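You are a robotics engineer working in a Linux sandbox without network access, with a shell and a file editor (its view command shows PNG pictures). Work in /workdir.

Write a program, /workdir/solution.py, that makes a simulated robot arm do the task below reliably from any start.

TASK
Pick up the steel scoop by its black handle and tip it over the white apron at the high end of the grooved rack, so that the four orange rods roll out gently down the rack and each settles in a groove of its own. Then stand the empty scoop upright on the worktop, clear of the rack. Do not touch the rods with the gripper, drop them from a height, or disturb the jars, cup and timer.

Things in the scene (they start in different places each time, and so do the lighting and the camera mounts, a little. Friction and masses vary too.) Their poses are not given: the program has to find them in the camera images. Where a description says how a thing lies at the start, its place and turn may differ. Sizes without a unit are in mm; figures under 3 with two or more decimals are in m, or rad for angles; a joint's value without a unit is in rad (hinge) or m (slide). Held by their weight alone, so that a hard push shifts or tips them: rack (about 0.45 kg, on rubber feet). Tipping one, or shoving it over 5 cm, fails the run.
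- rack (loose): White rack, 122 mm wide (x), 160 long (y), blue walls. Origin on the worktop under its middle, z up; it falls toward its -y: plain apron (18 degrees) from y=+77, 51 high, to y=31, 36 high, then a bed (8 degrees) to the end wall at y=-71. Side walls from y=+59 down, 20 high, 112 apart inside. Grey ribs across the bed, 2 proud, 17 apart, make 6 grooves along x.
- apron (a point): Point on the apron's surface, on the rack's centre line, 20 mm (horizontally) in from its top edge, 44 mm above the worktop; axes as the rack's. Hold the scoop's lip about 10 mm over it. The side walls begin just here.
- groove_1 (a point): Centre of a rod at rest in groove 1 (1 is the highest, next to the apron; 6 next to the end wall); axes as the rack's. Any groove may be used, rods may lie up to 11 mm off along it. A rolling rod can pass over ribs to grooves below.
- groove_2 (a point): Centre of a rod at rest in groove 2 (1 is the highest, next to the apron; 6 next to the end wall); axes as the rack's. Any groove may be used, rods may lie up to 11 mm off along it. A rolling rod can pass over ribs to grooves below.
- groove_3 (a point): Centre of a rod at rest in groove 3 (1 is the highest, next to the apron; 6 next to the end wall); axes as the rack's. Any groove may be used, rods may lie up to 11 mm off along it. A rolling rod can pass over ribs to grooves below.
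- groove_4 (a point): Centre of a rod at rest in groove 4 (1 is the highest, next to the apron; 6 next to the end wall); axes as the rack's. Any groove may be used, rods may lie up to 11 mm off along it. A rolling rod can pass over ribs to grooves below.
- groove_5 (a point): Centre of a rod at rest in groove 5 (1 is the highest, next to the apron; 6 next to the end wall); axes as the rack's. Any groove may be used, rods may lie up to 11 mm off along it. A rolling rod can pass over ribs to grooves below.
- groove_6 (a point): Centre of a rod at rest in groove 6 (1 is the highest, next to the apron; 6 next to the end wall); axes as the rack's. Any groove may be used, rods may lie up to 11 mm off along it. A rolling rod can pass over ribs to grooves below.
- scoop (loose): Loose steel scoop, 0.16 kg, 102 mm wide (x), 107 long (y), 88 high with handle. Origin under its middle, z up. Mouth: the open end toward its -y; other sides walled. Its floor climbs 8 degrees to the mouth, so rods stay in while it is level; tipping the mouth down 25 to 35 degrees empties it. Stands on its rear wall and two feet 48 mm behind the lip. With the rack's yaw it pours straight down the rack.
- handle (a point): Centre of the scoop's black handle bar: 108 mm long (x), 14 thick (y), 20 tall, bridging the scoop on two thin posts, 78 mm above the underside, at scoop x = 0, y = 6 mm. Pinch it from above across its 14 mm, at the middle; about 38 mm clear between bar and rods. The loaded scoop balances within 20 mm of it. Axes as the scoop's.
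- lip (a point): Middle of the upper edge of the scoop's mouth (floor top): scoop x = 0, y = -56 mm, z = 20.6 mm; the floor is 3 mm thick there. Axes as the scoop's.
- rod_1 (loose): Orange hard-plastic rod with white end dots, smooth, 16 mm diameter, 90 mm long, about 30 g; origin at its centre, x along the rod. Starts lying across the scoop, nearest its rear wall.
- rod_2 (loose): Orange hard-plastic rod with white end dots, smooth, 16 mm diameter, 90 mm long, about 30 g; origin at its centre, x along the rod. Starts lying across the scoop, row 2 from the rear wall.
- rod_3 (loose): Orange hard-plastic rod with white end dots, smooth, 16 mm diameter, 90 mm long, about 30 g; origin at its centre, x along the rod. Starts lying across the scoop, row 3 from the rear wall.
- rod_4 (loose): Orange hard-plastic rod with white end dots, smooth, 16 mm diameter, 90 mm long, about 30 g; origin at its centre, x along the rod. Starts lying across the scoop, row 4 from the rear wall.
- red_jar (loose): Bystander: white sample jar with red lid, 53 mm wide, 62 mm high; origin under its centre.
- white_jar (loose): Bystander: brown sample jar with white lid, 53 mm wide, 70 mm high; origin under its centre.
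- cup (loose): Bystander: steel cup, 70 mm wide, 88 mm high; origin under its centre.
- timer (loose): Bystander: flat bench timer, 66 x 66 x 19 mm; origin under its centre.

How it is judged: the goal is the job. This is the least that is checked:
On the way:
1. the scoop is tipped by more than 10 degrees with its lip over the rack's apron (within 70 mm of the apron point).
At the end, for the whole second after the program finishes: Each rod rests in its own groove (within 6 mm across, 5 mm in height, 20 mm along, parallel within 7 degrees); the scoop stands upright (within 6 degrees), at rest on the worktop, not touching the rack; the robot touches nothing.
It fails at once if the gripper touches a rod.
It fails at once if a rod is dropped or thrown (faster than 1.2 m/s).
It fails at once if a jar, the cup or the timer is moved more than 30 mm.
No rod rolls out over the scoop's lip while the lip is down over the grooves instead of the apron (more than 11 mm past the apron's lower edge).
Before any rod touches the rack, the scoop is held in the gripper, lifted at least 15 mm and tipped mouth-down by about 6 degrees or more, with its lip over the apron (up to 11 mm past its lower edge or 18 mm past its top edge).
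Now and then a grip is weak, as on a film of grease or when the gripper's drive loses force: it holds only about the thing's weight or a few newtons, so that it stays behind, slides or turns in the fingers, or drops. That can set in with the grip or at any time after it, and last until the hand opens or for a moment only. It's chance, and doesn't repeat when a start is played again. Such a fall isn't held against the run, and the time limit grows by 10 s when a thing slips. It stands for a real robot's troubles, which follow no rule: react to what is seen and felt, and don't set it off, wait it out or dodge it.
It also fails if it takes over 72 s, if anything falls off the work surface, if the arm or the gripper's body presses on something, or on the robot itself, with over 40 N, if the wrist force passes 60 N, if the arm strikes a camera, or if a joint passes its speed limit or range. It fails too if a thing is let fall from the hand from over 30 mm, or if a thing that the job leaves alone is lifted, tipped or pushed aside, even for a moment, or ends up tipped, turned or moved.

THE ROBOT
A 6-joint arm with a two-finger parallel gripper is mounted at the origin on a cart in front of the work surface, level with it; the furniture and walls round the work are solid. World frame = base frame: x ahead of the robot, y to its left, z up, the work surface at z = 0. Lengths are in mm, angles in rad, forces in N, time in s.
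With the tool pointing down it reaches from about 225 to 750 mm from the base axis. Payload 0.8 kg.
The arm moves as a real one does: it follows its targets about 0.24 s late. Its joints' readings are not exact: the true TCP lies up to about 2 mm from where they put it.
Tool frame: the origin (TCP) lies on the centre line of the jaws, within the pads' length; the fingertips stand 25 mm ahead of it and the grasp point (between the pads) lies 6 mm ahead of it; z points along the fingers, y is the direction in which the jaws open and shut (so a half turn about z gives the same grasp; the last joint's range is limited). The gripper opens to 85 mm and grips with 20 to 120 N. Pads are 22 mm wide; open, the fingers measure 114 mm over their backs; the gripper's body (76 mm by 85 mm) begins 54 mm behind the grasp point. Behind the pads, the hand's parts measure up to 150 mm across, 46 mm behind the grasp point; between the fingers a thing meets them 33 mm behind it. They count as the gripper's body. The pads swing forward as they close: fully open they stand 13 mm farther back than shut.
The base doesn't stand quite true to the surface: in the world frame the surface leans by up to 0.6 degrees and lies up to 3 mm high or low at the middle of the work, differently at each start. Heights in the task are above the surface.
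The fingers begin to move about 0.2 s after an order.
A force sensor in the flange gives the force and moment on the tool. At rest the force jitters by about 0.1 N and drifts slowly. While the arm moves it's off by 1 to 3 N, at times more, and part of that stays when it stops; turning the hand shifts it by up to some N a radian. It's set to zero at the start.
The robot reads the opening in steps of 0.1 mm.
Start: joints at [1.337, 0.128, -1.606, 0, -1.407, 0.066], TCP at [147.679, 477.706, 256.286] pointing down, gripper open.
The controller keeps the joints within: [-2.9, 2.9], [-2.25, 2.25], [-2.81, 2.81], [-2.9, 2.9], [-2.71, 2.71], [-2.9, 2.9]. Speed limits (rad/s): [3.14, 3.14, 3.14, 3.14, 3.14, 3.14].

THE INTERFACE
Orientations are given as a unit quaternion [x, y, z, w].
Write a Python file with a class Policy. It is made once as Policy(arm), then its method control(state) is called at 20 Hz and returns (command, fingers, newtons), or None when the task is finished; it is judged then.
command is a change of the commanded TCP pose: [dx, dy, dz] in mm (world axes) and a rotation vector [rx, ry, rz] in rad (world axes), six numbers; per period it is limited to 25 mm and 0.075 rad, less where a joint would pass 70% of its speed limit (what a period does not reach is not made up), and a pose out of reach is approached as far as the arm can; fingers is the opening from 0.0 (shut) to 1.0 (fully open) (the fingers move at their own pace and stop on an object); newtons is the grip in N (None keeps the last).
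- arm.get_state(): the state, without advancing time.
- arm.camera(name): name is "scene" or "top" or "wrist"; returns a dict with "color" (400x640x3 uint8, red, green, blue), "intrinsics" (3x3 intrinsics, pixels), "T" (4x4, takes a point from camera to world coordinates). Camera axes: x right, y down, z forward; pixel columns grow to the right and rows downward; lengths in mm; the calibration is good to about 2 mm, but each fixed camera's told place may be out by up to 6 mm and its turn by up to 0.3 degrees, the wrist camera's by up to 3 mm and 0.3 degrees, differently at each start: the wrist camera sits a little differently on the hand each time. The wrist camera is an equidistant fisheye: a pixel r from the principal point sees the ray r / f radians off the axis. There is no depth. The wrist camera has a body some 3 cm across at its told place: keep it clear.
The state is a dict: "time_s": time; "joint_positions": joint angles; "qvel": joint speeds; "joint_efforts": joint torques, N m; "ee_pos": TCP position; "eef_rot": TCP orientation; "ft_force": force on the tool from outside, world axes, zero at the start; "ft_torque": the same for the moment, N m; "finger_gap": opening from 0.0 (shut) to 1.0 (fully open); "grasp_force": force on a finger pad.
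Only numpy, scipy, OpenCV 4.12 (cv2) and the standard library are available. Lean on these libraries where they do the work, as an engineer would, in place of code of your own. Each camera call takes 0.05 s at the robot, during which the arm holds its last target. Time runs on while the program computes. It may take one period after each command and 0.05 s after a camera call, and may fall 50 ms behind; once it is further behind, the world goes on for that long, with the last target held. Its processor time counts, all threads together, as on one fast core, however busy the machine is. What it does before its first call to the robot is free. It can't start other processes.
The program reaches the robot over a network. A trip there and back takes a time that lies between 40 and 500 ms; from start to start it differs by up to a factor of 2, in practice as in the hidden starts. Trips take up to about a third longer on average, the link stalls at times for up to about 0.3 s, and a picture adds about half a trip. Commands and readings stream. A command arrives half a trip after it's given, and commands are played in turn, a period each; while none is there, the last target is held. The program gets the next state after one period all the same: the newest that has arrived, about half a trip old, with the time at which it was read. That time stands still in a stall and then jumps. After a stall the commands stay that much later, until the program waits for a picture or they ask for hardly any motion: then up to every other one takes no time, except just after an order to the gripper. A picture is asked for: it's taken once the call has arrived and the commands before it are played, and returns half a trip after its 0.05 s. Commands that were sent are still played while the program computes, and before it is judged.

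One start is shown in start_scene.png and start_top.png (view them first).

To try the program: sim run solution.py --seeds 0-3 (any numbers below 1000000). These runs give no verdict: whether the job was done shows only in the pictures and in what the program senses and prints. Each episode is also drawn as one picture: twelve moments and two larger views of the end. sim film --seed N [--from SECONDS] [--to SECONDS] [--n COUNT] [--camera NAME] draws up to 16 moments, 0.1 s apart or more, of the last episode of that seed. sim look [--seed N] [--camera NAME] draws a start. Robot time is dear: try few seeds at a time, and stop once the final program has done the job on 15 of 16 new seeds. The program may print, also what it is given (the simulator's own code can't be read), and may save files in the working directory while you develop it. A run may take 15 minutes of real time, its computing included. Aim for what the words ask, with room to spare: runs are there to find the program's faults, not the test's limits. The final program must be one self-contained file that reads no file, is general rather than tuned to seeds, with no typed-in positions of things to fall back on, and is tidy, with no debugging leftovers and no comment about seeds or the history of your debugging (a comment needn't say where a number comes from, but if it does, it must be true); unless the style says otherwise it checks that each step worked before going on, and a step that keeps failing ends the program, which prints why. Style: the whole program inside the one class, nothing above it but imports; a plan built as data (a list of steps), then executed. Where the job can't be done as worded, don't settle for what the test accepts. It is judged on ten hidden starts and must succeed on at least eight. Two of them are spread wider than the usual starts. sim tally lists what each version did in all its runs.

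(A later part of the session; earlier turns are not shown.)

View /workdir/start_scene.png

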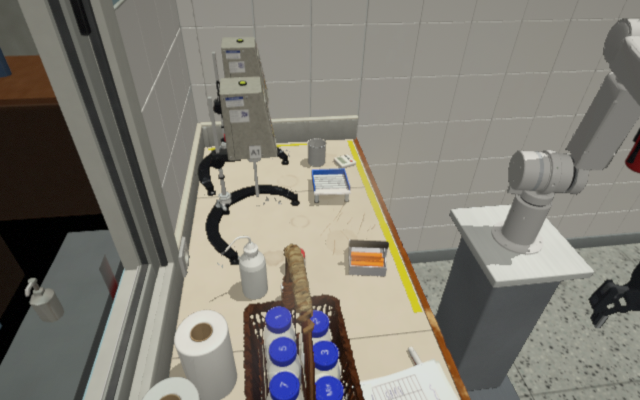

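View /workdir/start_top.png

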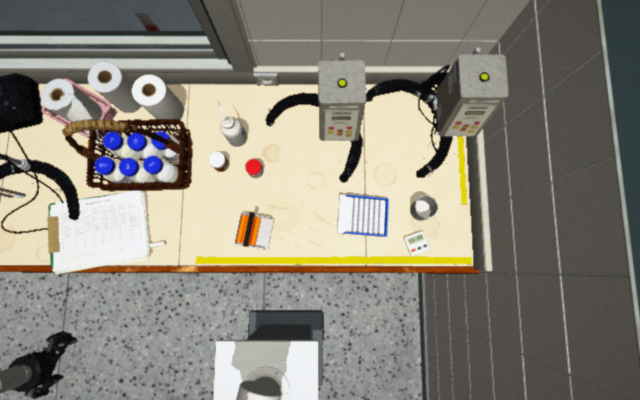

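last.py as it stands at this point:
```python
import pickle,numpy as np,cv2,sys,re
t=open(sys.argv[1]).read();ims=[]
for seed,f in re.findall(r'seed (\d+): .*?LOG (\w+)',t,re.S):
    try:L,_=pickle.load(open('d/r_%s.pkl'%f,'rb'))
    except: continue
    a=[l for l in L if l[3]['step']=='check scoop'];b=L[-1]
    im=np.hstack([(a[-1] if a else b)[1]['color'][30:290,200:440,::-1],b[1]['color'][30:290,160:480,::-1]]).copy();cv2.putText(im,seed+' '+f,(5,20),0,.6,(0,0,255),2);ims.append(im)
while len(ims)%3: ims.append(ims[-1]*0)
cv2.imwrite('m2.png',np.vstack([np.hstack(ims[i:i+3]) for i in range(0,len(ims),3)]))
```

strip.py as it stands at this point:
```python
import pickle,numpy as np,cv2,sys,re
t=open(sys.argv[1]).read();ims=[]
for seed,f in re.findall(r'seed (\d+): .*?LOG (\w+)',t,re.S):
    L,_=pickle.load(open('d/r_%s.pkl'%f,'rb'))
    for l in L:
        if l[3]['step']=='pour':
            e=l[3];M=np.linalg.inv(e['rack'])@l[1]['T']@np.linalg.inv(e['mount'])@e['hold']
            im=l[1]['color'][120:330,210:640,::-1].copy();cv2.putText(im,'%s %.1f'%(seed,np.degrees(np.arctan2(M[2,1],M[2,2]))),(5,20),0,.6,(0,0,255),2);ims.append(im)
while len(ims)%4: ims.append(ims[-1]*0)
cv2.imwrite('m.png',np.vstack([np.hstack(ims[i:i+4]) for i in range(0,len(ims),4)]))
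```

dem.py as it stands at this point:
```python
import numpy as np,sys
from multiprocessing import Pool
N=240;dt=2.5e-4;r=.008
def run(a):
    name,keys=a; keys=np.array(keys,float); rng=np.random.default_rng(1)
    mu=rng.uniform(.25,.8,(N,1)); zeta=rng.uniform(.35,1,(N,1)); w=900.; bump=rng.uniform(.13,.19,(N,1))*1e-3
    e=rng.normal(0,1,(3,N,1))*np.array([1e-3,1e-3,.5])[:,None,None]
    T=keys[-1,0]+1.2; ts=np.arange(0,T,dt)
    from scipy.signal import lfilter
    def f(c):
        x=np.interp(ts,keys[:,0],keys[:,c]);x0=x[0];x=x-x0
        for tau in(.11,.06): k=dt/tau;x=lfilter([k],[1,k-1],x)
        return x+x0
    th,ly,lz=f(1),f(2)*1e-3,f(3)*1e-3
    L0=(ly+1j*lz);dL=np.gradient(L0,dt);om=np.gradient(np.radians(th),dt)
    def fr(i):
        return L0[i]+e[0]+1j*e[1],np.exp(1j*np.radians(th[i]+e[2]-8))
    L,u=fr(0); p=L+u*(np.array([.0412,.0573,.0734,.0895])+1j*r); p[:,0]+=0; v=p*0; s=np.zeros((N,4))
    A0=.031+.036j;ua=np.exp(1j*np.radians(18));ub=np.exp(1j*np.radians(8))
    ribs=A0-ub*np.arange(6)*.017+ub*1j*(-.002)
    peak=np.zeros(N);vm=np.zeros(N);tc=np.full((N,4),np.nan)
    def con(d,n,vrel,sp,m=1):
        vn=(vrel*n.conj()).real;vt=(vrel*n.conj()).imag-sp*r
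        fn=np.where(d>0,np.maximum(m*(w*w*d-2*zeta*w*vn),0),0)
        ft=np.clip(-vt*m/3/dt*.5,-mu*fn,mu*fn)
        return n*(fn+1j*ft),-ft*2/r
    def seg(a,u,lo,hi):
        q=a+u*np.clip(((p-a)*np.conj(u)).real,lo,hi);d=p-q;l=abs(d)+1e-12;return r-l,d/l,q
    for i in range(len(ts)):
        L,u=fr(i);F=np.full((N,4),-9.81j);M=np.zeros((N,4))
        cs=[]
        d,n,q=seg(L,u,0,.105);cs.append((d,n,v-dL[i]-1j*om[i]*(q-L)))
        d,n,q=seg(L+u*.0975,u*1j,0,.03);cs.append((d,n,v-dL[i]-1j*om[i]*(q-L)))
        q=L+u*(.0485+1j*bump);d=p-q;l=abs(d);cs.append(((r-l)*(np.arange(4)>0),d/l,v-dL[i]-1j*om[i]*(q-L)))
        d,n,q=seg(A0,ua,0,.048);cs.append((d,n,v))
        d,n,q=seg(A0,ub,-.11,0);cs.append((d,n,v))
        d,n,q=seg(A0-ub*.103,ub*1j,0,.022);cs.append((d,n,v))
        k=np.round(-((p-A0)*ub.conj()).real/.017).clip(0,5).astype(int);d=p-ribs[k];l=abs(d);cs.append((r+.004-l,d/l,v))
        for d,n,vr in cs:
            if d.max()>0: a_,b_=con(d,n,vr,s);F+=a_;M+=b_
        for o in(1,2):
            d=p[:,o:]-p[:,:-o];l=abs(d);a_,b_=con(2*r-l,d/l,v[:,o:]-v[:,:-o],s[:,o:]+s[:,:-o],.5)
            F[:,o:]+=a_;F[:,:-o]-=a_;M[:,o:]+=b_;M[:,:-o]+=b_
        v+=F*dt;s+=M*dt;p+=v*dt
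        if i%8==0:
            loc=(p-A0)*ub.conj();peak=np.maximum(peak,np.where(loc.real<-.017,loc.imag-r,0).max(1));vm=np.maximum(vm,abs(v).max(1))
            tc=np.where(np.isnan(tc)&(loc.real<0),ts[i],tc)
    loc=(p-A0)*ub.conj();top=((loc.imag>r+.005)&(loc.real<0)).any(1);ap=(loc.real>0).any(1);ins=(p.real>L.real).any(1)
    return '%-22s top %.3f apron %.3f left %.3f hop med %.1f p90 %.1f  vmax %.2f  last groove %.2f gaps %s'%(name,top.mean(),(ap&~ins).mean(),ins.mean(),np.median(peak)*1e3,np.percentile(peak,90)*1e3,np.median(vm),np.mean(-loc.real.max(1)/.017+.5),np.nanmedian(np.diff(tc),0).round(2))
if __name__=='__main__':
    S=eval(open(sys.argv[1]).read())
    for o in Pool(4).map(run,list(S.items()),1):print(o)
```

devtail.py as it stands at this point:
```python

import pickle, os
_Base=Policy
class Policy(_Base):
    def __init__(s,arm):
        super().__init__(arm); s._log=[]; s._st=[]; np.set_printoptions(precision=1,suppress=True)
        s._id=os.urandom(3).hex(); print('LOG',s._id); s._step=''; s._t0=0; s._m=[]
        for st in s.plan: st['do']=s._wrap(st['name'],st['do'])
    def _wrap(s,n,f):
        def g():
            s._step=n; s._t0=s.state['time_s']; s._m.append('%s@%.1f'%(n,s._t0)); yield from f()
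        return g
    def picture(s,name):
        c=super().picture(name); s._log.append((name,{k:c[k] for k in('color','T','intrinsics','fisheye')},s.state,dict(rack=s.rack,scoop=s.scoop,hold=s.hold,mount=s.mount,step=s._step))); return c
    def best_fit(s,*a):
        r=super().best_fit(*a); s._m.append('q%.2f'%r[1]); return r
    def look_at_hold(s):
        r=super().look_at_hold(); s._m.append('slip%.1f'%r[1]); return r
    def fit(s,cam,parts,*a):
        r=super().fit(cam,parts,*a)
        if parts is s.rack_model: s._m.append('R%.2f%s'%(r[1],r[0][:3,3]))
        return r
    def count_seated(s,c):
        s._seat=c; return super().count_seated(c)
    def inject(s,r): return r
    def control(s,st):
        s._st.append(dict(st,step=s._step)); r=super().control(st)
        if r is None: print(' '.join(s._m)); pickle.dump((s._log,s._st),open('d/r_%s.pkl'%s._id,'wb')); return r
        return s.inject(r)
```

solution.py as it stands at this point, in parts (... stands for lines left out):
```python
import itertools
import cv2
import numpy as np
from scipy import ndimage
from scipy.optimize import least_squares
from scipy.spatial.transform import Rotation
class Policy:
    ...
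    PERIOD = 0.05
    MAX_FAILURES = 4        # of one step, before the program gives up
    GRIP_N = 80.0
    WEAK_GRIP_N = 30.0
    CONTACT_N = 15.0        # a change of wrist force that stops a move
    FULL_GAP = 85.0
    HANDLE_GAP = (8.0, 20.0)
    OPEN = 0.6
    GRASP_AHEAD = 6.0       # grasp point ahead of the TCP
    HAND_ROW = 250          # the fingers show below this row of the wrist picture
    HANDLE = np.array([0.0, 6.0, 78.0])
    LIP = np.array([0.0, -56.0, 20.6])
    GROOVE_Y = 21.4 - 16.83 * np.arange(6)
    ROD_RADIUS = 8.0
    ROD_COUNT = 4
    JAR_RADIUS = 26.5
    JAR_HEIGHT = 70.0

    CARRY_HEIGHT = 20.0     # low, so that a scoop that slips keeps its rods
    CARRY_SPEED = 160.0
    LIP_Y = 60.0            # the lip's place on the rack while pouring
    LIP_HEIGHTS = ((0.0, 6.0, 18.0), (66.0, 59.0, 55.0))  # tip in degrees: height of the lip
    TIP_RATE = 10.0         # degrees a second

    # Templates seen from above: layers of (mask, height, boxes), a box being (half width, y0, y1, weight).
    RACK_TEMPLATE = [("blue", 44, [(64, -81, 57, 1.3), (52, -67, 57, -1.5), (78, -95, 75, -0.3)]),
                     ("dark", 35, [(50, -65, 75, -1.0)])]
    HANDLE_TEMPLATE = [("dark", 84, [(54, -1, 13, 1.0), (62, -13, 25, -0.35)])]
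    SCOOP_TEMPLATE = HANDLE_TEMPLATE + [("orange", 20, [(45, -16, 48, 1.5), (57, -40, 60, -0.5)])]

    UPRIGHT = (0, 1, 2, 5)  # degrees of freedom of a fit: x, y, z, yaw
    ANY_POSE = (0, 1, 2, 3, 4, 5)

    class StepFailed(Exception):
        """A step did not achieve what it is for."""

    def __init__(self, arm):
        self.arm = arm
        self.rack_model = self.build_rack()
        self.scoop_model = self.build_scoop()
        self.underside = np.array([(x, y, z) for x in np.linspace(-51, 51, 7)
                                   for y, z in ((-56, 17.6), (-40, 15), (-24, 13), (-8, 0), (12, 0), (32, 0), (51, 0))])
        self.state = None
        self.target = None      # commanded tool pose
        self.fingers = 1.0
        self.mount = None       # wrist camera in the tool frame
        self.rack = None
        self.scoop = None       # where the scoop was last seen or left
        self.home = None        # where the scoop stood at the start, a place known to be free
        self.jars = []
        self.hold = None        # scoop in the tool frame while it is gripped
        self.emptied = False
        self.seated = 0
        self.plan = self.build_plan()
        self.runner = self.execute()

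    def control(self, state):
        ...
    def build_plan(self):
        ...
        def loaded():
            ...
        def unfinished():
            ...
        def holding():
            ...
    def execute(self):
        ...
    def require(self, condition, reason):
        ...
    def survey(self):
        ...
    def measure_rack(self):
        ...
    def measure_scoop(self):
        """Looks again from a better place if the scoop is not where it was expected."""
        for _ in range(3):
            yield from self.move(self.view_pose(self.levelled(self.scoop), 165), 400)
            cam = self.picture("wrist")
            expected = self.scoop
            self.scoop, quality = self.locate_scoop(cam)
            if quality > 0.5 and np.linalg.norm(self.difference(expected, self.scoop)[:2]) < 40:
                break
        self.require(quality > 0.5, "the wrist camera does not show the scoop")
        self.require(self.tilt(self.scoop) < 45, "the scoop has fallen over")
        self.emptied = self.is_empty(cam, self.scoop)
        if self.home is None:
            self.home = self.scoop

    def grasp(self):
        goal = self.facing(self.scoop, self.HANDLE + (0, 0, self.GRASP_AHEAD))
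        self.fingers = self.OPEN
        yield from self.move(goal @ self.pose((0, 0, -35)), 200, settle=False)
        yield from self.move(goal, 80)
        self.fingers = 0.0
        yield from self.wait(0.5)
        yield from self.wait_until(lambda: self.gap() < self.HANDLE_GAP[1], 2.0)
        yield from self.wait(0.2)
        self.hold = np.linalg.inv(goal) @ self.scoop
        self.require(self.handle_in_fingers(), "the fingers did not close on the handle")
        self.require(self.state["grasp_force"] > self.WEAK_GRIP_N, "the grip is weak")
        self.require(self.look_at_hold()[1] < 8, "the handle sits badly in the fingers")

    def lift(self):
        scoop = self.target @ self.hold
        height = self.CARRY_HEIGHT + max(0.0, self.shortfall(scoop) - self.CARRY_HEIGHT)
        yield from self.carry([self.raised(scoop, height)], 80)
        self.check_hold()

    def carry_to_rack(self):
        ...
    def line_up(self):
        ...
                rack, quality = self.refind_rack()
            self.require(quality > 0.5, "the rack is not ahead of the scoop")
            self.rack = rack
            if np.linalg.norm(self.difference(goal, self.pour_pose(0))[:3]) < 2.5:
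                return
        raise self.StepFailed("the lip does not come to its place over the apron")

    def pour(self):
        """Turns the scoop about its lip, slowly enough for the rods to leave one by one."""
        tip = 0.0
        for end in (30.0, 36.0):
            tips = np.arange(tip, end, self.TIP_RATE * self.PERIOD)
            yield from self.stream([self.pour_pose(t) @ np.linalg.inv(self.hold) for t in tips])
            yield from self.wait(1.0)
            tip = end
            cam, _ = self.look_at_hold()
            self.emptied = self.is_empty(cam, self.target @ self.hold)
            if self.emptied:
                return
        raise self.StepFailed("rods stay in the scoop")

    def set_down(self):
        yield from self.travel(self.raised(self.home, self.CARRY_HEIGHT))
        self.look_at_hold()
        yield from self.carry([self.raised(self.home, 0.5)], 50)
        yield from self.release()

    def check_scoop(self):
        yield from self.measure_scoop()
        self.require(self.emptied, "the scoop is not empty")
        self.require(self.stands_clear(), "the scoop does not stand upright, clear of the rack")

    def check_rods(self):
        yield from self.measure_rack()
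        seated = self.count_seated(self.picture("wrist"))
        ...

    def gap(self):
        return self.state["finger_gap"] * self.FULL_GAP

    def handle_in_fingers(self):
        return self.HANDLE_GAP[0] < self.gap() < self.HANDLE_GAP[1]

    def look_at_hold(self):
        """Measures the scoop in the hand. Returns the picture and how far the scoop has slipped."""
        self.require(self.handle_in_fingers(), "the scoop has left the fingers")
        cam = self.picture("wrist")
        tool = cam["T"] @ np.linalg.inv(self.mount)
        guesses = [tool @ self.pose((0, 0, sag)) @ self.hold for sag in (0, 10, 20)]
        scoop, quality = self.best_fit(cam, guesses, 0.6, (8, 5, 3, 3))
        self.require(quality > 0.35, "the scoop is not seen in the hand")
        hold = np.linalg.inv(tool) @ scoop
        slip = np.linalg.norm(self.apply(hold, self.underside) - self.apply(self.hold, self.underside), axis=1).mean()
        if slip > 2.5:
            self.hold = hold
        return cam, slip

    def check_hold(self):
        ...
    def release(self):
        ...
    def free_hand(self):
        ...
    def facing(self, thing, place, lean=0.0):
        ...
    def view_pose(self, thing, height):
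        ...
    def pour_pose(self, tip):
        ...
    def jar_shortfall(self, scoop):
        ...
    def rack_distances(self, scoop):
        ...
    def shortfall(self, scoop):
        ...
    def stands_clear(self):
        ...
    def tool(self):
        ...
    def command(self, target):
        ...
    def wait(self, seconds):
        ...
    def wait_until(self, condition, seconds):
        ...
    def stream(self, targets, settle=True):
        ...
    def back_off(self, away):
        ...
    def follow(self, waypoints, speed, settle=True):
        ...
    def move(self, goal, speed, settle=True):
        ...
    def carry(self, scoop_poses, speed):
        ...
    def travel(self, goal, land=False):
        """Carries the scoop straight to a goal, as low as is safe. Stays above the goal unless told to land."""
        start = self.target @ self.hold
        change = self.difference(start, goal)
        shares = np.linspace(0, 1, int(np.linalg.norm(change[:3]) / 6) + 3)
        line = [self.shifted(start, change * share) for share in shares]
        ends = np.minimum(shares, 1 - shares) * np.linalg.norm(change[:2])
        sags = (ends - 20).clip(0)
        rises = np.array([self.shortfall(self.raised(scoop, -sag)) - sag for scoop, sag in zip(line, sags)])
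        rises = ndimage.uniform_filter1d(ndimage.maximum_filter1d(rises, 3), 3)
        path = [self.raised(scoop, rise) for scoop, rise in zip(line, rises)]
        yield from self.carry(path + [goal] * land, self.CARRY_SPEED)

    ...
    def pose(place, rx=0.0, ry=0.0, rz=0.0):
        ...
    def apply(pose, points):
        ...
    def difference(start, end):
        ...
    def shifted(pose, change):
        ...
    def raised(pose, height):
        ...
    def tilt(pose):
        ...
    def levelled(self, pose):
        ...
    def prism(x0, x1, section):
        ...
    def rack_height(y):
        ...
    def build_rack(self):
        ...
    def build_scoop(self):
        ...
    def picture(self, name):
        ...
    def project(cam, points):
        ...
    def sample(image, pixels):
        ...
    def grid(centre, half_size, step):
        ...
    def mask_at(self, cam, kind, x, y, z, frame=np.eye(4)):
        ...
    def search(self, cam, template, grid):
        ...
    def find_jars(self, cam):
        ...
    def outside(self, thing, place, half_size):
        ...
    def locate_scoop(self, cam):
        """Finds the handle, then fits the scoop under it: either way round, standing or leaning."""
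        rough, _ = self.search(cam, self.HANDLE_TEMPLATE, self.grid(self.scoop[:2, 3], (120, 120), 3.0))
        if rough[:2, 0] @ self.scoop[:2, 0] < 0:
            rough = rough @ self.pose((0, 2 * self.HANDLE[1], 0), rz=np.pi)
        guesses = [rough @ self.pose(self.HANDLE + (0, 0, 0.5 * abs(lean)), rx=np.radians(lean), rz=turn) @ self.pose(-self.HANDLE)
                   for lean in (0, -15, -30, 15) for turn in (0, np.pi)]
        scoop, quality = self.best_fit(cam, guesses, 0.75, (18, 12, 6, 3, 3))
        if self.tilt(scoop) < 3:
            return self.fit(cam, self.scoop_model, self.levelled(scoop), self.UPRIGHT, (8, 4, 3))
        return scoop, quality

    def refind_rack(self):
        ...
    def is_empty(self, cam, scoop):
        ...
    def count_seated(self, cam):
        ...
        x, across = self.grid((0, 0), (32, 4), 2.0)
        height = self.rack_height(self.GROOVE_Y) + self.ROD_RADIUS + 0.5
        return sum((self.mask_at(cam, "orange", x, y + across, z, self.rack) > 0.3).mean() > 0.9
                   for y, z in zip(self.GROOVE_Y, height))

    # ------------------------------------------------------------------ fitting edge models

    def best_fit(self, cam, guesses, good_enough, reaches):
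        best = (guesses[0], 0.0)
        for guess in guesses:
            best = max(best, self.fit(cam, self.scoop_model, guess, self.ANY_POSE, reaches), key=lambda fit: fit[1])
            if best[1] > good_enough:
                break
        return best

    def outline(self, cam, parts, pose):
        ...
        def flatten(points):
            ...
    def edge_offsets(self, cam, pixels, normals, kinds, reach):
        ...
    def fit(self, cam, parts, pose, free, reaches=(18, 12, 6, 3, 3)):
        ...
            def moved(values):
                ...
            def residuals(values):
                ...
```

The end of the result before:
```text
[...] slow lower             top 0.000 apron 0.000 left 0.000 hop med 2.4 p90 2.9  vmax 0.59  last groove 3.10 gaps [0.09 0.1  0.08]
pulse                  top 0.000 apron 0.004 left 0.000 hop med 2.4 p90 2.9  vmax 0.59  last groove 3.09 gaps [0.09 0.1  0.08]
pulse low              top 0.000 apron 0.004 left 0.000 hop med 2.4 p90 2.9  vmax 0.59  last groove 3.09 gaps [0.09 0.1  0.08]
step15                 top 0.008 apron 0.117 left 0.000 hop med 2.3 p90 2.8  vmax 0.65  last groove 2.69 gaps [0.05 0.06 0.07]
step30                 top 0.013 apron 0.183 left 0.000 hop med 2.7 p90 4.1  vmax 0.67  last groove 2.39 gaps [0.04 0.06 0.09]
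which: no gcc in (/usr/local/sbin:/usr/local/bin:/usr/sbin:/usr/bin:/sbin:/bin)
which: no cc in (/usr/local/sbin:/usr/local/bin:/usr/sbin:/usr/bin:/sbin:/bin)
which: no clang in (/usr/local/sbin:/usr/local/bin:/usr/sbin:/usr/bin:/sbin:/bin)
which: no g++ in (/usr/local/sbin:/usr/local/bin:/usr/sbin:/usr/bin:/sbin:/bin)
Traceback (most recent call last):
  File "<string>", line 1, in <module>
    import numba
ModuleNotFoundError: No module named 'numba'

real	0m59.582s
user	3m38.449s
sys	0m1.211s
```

```bash
cd /workdir; sed -i 's/\[.0412,.0573,.0734,.0895\]/[.0342,.0503,.0663,.0823]/; s/L+u\*.0975/L+u*.0904/; s/^N=240/N=400/; s/zeta=rng.uniform(.35,1/zeta=rng.uniform(.2,.8/' dem.py; cat > s1.txt <<'E'
{'now':[(0,6,60,59),(1.2,18,60,55),(2.4,30,60,55)],
'slow':[(0,6,60,59),(.5,11,60,57),(1.7,11,60,57),(2.2,17,60,55),(3.5,23,60,55)],
'slow low':[(0,6,60,59),(.5,11,60,57),(1.7,11,60,57),(2.2,17,48,48),(3.5,23,48,48)],
'slow lower':[(0,6,60,59),(.5,11,60,57),(1.7,11,60,57),(2.2,17,40,45),(3.5,23,40,45)],
'slow back':[(0,6,60,59),(.5,11,60,57),(1.7,11,60,57),(2.2,17,70,54),(3.5,23,70,54)],
'pulse':[(0,6,60,59),(.5,11,60,57),(1.7,11,60,57),(2.2,17,60,55),(2.4,24,60,55),(2.5,24,60,55),(2.7,9,60,57),(3.1,9,60,57),(3.3,12,60,57)],
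'pulse 11':[(0,6,60,59),(.5,11,60,57),(1.7,11,60,57),(2.2,17,60,55),(2.4,24,60,55),(2.5,24,60,55),(2.7,11,60,56),(3.3,11,60,56)],
'pulse 6':[(0,6,60,59),(.5,11,60,57),(1.7,11,60,57),(2.2,17,60,55),(2.4,24,60,55),(2.5,24,60,55),(2.75,6,60,59),(3.1,6,60,59),(3.6,12,60,57),(4.6,12,60,57)],
}
E
time OMP_NUM_THREADS=1 python3 dem.py s1.txt 2>&1 | grep -v Warn
```

```text
now                    top 0.000 apron 0.000 left 0.000 hop med 3.7 p90 7.0  vmax 0.70  last groove 2.86 gaps [0.48 0.05 0.04]
slow                   top 0.000 apron 0.000 left 0.000 hop med 3.4 p90 6.9  vmax 0.69  last groove 2.92 gaps [1.56 0.05 0.04]
slow low               top 0.000 apron 0.285 left 0.005 hop med 2.4 p90 4.4  vmax 0.56  last groove 2.18 gaps [1.53 0.06 0.11]
slow lower             top 0.000 apron 0.003 left 0.000 hop med 3.9 p90 5.6  vmax 0.56  last groove 2.87 gaps [1.5  0.05 0.04]
slow back              top 0.000 apron 0.000 left 0.000 hop med 3.7 p90 6.4  vmax 0.61  last groove 3.07 gaps [1.58 0.05 0.04]
pulse                  top 0.000 apron 0.015 left 0.000 hop med 4.1 p90 8.0  vmax 0.74  last groove 2.88 gaps [1.53 0.04 0.04]
pulse 11               top 0.000 apron 0.007 left 0.000 hop med 4.2 p90 8.0  vmax 0.74  last groove 2.89 gaps [1.53 0.04 0.04]
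pulse 6                top 0.005 apron 0.010 left 0.000 hop med 4.0 p90 8.0  vmax 0.74  last groove 2.91 gaps [1.53 0.04 0.04]

real	1m29.888s
user	5m16.806s
sys	0m1.063s
```

```bash
cd /workdir; cat > s1.txt <<'E'
dict([('y%d h%d'%(y,h),[(0,11,60,57),(.8,11,60,57),(1.2,17,y,z),(2.4,22,y,z)]) for y in (36,42,54,60,66,72) for h in (7,10) for z in [36+(y-31)*.325+h]]+
[('pulse%d/%d y%d'%(P,b,y),[(0,11,60,57),(.8,11,60,57),(1.2,14,y,z),(1.6,14,y,z),(1.7,P,y,z),(1.8,P,y,z),(1.95,b,y,z+1),(2.1,b,y,z+1),(2.2,11,y,z+1),(2.8,11,y,z+1)]) for P in(23,25) for b in (5,11) for y,z in((60,55),(68,56.5))])
E
time OMP_NUM_THREADS=1 python3 dem.py s1.txt 2>&1 | grep -v Warn
```

```text
y36 h7                 top 0.000 apron 0.015 left 0.000 hop med 3.1 p90 4.8  vmax 0.58  last groove 2.42 gaps [1.02 0.05 0.05]
y36 h10                top 0.000 apron 0.115 left 0.000 hop med 2.8 p90 5.8  vmax 0.61  last groove 2.07 gaps [1.02 0.05 0.05]
y42 h7                 top 0.003 apron 0.015 left 0.000 hop med 3.8 p90 6.1  vmax 0.58  last groove 2.91 gaps [1.04 0.05 0.04]
y42 h10                top 0.000 apron 0.007 left 0.000 hop med 4.3 p90 6.1  vmax 0.66  last groove 2.85 gaps [1.04 0.05 0.04]
y54 h7                 top 0.000 apron 0.072 left 0.000 hop med 3.3 p90 5.5  vmax 0.63  last groove 2.81 gaps [1.09 0.05 0.05]
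y54 h10                top 0.000 apron 0.170 left 0.000 hop med 3.2 p90 5.3  vmax 0.66  last groove 2.54 gaps [1.09 0.06 0.06]
y60 h7                 top 0.000 apron 0.000 left 0.000 hop med 3.3 p90 5.8  vmax 0.64  last groove 2.83 gaps [1.11 0.05 0.04]
y60 h10                top 0.000 apron 0.000 left 0.000 hop med 3.5 p90 6.9  vmax 0.70  last groove 2.89 gaps [1.12 0.05 0.04]
y66 h7                 top 0.003 apron 0.000 left 0.000 hop med 3.5 p90 6.1  vmax 0.64  last groove 2.92 gaps [1.14 0.05 0.04]
y66 h10                top 0.000 apron 0.000 left 0.000 hop med 3.4 p90 8.3  vmax 0.70  last groove 2.91 gaps [1.14 0.05 0.04]
y72 h7                 top 0.000 apron 0.000 left 0.000 hop med 4.5 p90 6.6  vmax 0.64  last groove 3.06 gaps [1.16 0.05 0.04]
y72 h10                top 0.005 apron 0.000 left 0.000 hop med 4.3 p90 6.7  vmax 0.70  last groove 3.06 gaps [1.16 0.05 0.04]
pulse23/5 y60          top 0.000 apron 0.005 left 0.000 hop med 3.5 p90 6.8  vmax 0.66  last groove 2.86 gaps [1.46 0.06 0.05]
pulse23/5 y68          top 0.003 apron 0.000 left 0.000 hop med 3.8 p90 6.4  vmax 0.63  last groove 3.03 gaps [1.48 0.06 0.05]
pulse23/11 y60         top 0.000 apron 0.000 left 0.000 hop med 3.6 p90 7.3  vmax 0.69  last groove 2.86 gaps [1.45 0.05 0.05]
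pulse23/11 y68         top 0.010 apron 0.000 left 0.000 hop med 4.1 p90 7.3  vmax 0.67  last groove 3.01 gaps [1.48 0.05 0.04]
pulse25/5 y60          top 0.000 apron 0.003 left 0.000 hop med 3.8 p90 7.3  vmax 0.68  last groove 2.91 gaps [1.44 0.05 0.05]
pulse25/5 y68          top 0.010 apron 0.000 left 0.000 hop med 4.2 p90 7.7  vmax 0.66  last groove 3.02 gaps [1.47 0.05 0.05]
pulse25/11 y60         top 0.000 apron 0.013 left 0.000 hop med 3.7 p90 7.5  vmax 0.71  last groove 2.89 gaps [1.43 0.05 0.04]
pulse25/11 y68         top 0.007 apron 0.000 left 0.000 hop med 4.1 p90 8.5  vmax 0.69  last groove 3.05 gaps [1.46 0.05 0.04]

real	2m33.407s
user	9m56.372s
sys	0m1.295s
```

```bash
cd /workdir; cat > s1.txt <<'E'
dict([('jig t%d A%d y%d'%(b,A,y),[(0,11,60,57),(.5,11,60,57),(.9,b,y,z)]+[k for t in(1.2,2.4) for k in[(t,b,y,z),(t+.05,b,y-A,z),(t+.1,b,y-A,z),(t+.2,b,y+A,z),(t+.25,b,y+A,z),(t+.3,b,y,z)]]) for b in (11,13) for A in (10,15,20) for y,z in((60,55),(66,56))])
E
time OMP_NUM_THREADS=1 python3 dem.py s1.txt 2>&1 | grep -v Warn
```

```text
jig t11 A10 y60        top 0.000 apron 0.003 left 0.168 hop med 2.6 p90 4.2  vmax 0.55  last groove 1.51 gaps [1.36 0.11 0.09]
jig t11 A10 y66        top 0.000 apron 0.000 left 0.165 hop med 3.0 p90 4.8  vmax 0.55  last groove 1.49 gaps [1.37 0.11 0.09]
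jig t11 A15 y60        top 0.000 apron 0.007 left 0.003 hop med 2.7 p90 4.5  vmax 0.55  last groove 3.03 gaps [1.32 0.11 0.09]
jig t11 A15 y66        top 0.000 apron 0.000 left 0.003 hop med 3.2 p90 4.9  vmax 0.55  last groove 3.05 gaps [1.34 0.11 0.09]
jig t11 A20 y60        top 0.000 apron 0.000 left 0.000 hop med 2.6 p90 4.6  vmax 0.55  last groove 3.06 gaps [1.26 0.1  0.09]
jig t11 A20 y66        top 0.000 apron 0.000 left 0.000 hop med 3.3 p90 4.9  vmax 0.55  last groove 3.06 gaps [1.28 0.1  0.09]
jig t13 A10 y60        top 0.000 apron 0.013 left 0.007 hop med 2.8 p90 5.6  vmax 0.60  last groove 2.83 gaps [1.26 0.08 0.06]
jig t13 A10 y66        top 0.000 apron 0.000 left 0.005 hop med 3.7 p90 4.8  vmax 0.58  last groove 2.91 gaps [1.28 0.08 0.06]
jig t13 A15 y60        top 0.000 apron 0.010 left 0.000 hop med 3.0 p90 4.8  vmax 0.59  last groove 2.89 gaps [1.19 0.07 0.06]
jig t13 A15 y66        top 0.000 apron 0.000 left 0.000 hop med 3.8 p90 5.1  vmax 0.58  last groove 2.90 gaps [1.2  0.07 0.06]
jig t13 A20 y60        top 0.000 apron 0.003 left 0.000 hop med 3.1 p90 4.7  vmax 0.59  last groove 2.80 gaps [1.16 0.07 0.06]
jig t13 A20 y66        top 0.000 apron 0.000 left 0.000 hop med 3.7 p90 5.1  vmax 0.57  last groove 2.90 gaps [1.17 0.07 0.06]

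real	1m43.414s
user	6m31.059s
sys	0m1.136s
```

```bash
cd /workdir; python3 - <<'E'
s=open('solution.py').read()
def rep(a,b):
    global s
    assert s.count(a)==1,a
    s=s.replace(a,b)
def between(a,b,c):
    global s
    i=s.index(a);j=s.index(b,i);s=s[:i]+c+s[j:]
between("    CARRY_SPEED =","\n    # Templates",'''    LOADED_SPEED = 180.0
    EMPTY_SPEED = 280.0
    LIP_Y = 62.0            # the lip's place on the rack while pouring
    LIP_HEIGHTS = ((0.0, 6.0, 11.0, 18.0), (66.0, 59.5, 56.5, 55.5))  # tips in degrees, heights of the lip

    # The scoop's feet stand slightly proud of its floor and hold the rear rods back up to a tip of about
    # 20 degrees. Let go that steeply, they leave in a fast bunch and can ride up on each other, so they
    # are jiggled over the feet at a shallow tip first. Stages are (tip in degrees, jiggle in mm).
    POUR_STAGES = ((11.5, 0.0), (11.5, 16.0), (12.0, 20.0), (14.0, 20.0), (17.0, 20.0))
    JIGGLE = (-1, -1, 0, 1, 1, 0)   # shares of the jiggle along the rack, one a period
    EMPTYING_TIP = 28.0
    TIP_RATE = 12.0         # degrees a second
''')
between("    UPRIGHT = (0","\n    class StepFailed",'''    # Degrees of freedom of a fit, out of a thing's own x, y, z and the turns about them.
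    UPRIGHT = (0, 1, 2, 5)
    ANY_POSE = (0, 1, 2, 3, 4, 5)
    BETWEEN_PADS = (0, 1, 2, 4)
    SLIDING = (0, 2, 4)
''')
between("    def pour(self):","    def set_down",'''    def pour(self):
        tip = 0.0
        for stage_tip, jiggle in self.POUR_STAGES:
            yield from self.turn_about_lip(tip, stage_tip)
            tip = stage_tip
            if jiggle:
                tool = self.target
                along = np.r_[jiggle * self.rack[:3, 1], 0, 0, 0]
                yield from self.stream([self.shifted(tool, share * along) for share in self.JIGGLE], settle=False)
            yield from self.stream([self.target] * round(1.4 / self.PERIOD), settle=False)
            if self.count_seated(self.check_hold()) == self.ROD_COUNT:
                break
        yield from self.turn_about_lip(tip, self.EMPTYING_TIP)
        yield from self.wait(0.6)
        cam, _ = self.look_at_hold()
        self.emptied = self.is_empty(cam, self.target @ self.hold)
        self.require(self.emptied, "rods stay in the scoop")

    def turn_about_lip(self, start, end):
        tips = np.linspace(start, end, int((end - start) / (self.TIP_RATE * self.PERIOD)) + 2)
        yield from self.stream([self.pour_pose(tip) @ np.linalg.inv(self.hold) for tip in tips], settle=False)

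''')
rep("self.emptied = self.is_empty(cam, self.scoop)","self.emptied = self.emptied and self.is_empty(cam, self.scoop)")
rep('''        self.require(self.look_at_hold()[1] < 8, "the handle sits badly in the fingers")''','''        _, offset = self.look_at_hold(fresh=True)
        self.require(offset < 8, "the handle sits badly in the fingers")''')
rep("def look_at_hold(self):","def look_at_hold(self, fresh=False):")
rep("self.best_fit(cam, guesses, 0.6, (8, 5, 3, 3))","self.best_fit(cam, guesses, self.BETWEEN_PADS if fresh else self.SLIDING, 0.6, (8, 5, 3, 3))")
rep("if slip > 2.5:","if fresh or slip > 2:")
rep("self.best_fit(cam, guesses, 0.75,","self.best_fit(cam, guesses, self.ANY_POSE, 0.75,")
rep("def best_fit(self, cam, guesses, good_enough","def best_fit(self, cam, guesses, free, good_enough")
rep("guess, self.ANY_POSE, reaches)","guess, free, reaches)")
rep("self.CARRY_SPEED)","self.EMPTY_SPEED if self.emptied else self.LOADED_SPEED)")
rep("        self.seated = 0\n","")
rep("self.CARRY_HEIGHT + max(0.0, self.shortfall(scoop) - self.CARRY_HEIGHT)","max(self.CARRY_HEIGHT, self.shortfall(scoop))")
open('solution.py','w').write(s)
d=open('devtail.py').read()
d=d.replace("def look_at_hold(s):\n        r=super().look_at_hold()","def look_at_hold(s,**k):\n        r=super().look_at_hold(**k)").replace("s._seat=c; return super().count_seated(c)","r=super().count_seated(c); s._m.append('SEATED%d'%r); return r")
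open('devtail.py','w').write(d)
E
cat solution.py devtail.py > dev.py; sim run dev.py --seeds 19-22 > o.txt; grep -v drawn o.txt; python3 last.py o.txt; python3 strip.py o.txt
```

View /workdir/m.png

```text
seed 19: ran (50.38 s, 0.64 s of it while the program computed)
  peaks (forces smoothed over 0.04 s; joint_speed as a share of its limit): {'wrist_N': 4.92, 'joint_speed': 0.31}
  printed:
    LOG 50f6cb
    30.0 s: 'check scoop' failed: the scoop is not empty
    Done: each rod lies in its own groove and the scoop stands clear of the rack.
    survey@0.0 measure rack@0.0 R0.92[ 486.8 -137.5    0.7] measure scoop@4.1 q1.00 grasp@6.0 q0.88 slip1.0 lift@8.5 q0.89 slip0.5 carry to rack@9.6 q0.89 slip0.7 line up@11.1 q0.67 slip0.2 R0.96[ 486.9 -137.4    0.5] pour@12.2 q0.65 slip1.1 SEATED1 q0.65 slip1.3 SEATED2 q0.64 slip1.4 SEATED3 q0.63 slip1.9 SEATED3 q0.64 slip1.8 SEATED3 q0.64 slip1.2 set down@25.0 q0.86 slip0.3 check scoop@29.0 q0.99 measure scoop@30.4 q0.99 grasp@30.9 q0.91 slip0.9 lift@33.4 q0.90 slip0.4 carry to rack@34.5 q0.91 slip0.6 line up@36.0 q0.65 slip0.2 R0.68[ 486.9 -137.4    0.7] pour@37.1 q0.66 slip0.7 SEATED4 q0.67 slip0.6 set down@41.9 q0.89 slip0.5 check scoop@46.0 q0.99 check rods@46.9 R0.60[ 486.8 -137.6    0.9] SEATED4
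seed 20: ran (56.63 s, 0.32 s of it while the program computed)
  peaks (forces smoothed over 0.04 s; joint_speed as a share of its limit): {'wrist_N': 5.99, 'joint_speed': 0.44}
  printed:
    LOG de5d77
    32.8 s: 'check scoop' failed: the scoop is not empty
    Done: each rod lies in its own groove and the scoop stands clear of the rack.
    survey@0.0 measure rack@0.0 R0.94[ 487.5 -233.8    3.9] measure scoop@4.0 q1.00 grasp@6.4 q0.90 slip1.6 lift@9.0 q0.91 slip0.2 carry to rack@10.0 q0.88 slip0.3 line up@13.0 q0.63 slip0.2 R0.93[ 488.4 -233.6    3.4] pour@14.1 q0.68 slip0.9 SEATED1 q0.69 slip0.9 SEATED2 q0.69 slip1.0 SEATED3 q0.68 slip1.0 SEATED3 q0.67 slip1.0 SEATED3 q0.69 slip1.3 set down@26.8 q0.95 slip0.6 check scoop@31.8 q1.00 measure scoop@33.2 q0.99 grasp@33.7 q0.93 slip1.6 lift@36.4 q0.91 slip0.3 carry to rack@37.5 q0.94 slip0.3 line up@40.4 q0.67 slip0.3 R0.77[ 488.4 -233.6    3.5] pour@41.6 q0.69 slip0.3 SEATED4 q0.68 slip0.5 set down@46.4 q0.94 slip0.2 check scoop@51.5 q1.00 check rods@52.4 R0.66[ 487.5 -233.9    4. ] SEATED4
seed 21: ran (52.58 s, 0.66 s of it while the program computed)
  peaks (forces smoothed over 0.04 s; joint_speed as a share of its limit): {'wrist_N': 6.07, 'joint_speed': 0.33}
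  printed:
    LOG 116081
    30.9 s: 'check scoop' failed: the scoop is not empty
    Done: each rod lies in its own groove and the scoop stands clear of the rack.
    survey@0.0 measure rack@0.0 R0.97[ 581.4 -152.4    5.2] measure scoop@4.1 q0.99 grasp@6.1 q0.93 slip1.5 lift@8.7 q0.93 slip0.1 carry to rack@9.7 q0.73 slip0.5 line up@12.2 q0.55 slip3.0 R0.94[ 582.5 -152.     5.8] pour@13.2 q0.55 slip2.3 SEATED1 q0.51 slip0.2 SEATED2 q0.54 slip0.5 SEATED3 q0.54 slip0.5 SEATED3 q0.54 slip0.2 SEATED3 q0.55 slip0.7 set down@25.6 q0.91 slip1.0 check scoop@30.0 q0.99 measure scoop@31.3 q0.99 grasp@31.8 q0.92 slip1.3 lift@34.3 q0.93 slip0.1 carry to rack@35.3 q0.74 slip0.3 line up@37.8 q0.53 slip3.3 R0.66[ 582.5 -152.1    5.6] pour@38.8 q0.57 slip2.5 SEATED4 q0.54 slip0.4 set down@43.6 q0.91 slip1.0 check scoop@47.9 q0.99 check rods@48.8 R0.66[ 581.5 -152.5    5.2] SEATED4
seed 22: ran (31.86 s, 0.45 s of it while the program computed)
  peaks (forces smoothed over 0.04 s; joint_speed as a share of its limit): {'wrist_N': 4.32, 'joint_speed': 0.42}
  printed:
    LOG c685c7
    Done: each rod lies in its own groove and the scoop stands clear of the rack.
    survey@0.0 measure rack@0.0 R0.99[ 544.9 -233.     0.4] measure scoop@3.9 q0.99 grasp@6.4 q0.96 slip1.6 lift@9.1 q0.96 slip0.2 carry to rack@10.1 q0.97 slip0.1 line up@12.7 q0.75 slip0.1 R0.97[ 545.7 -232.3    0.6] pour@13.7 q0.82 slip0.4 SEATED1 q0.82 slip0.4 SEATED1 q0.78 slip0.9 SEATED4 q0.81 slip0.7 set down@22.5 q0.86 slip0.7 check scoop@27.1 q1.00 check rods@28.0 R0.68[ 545.  -233.1    0.5] SEATED4
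4 run
```

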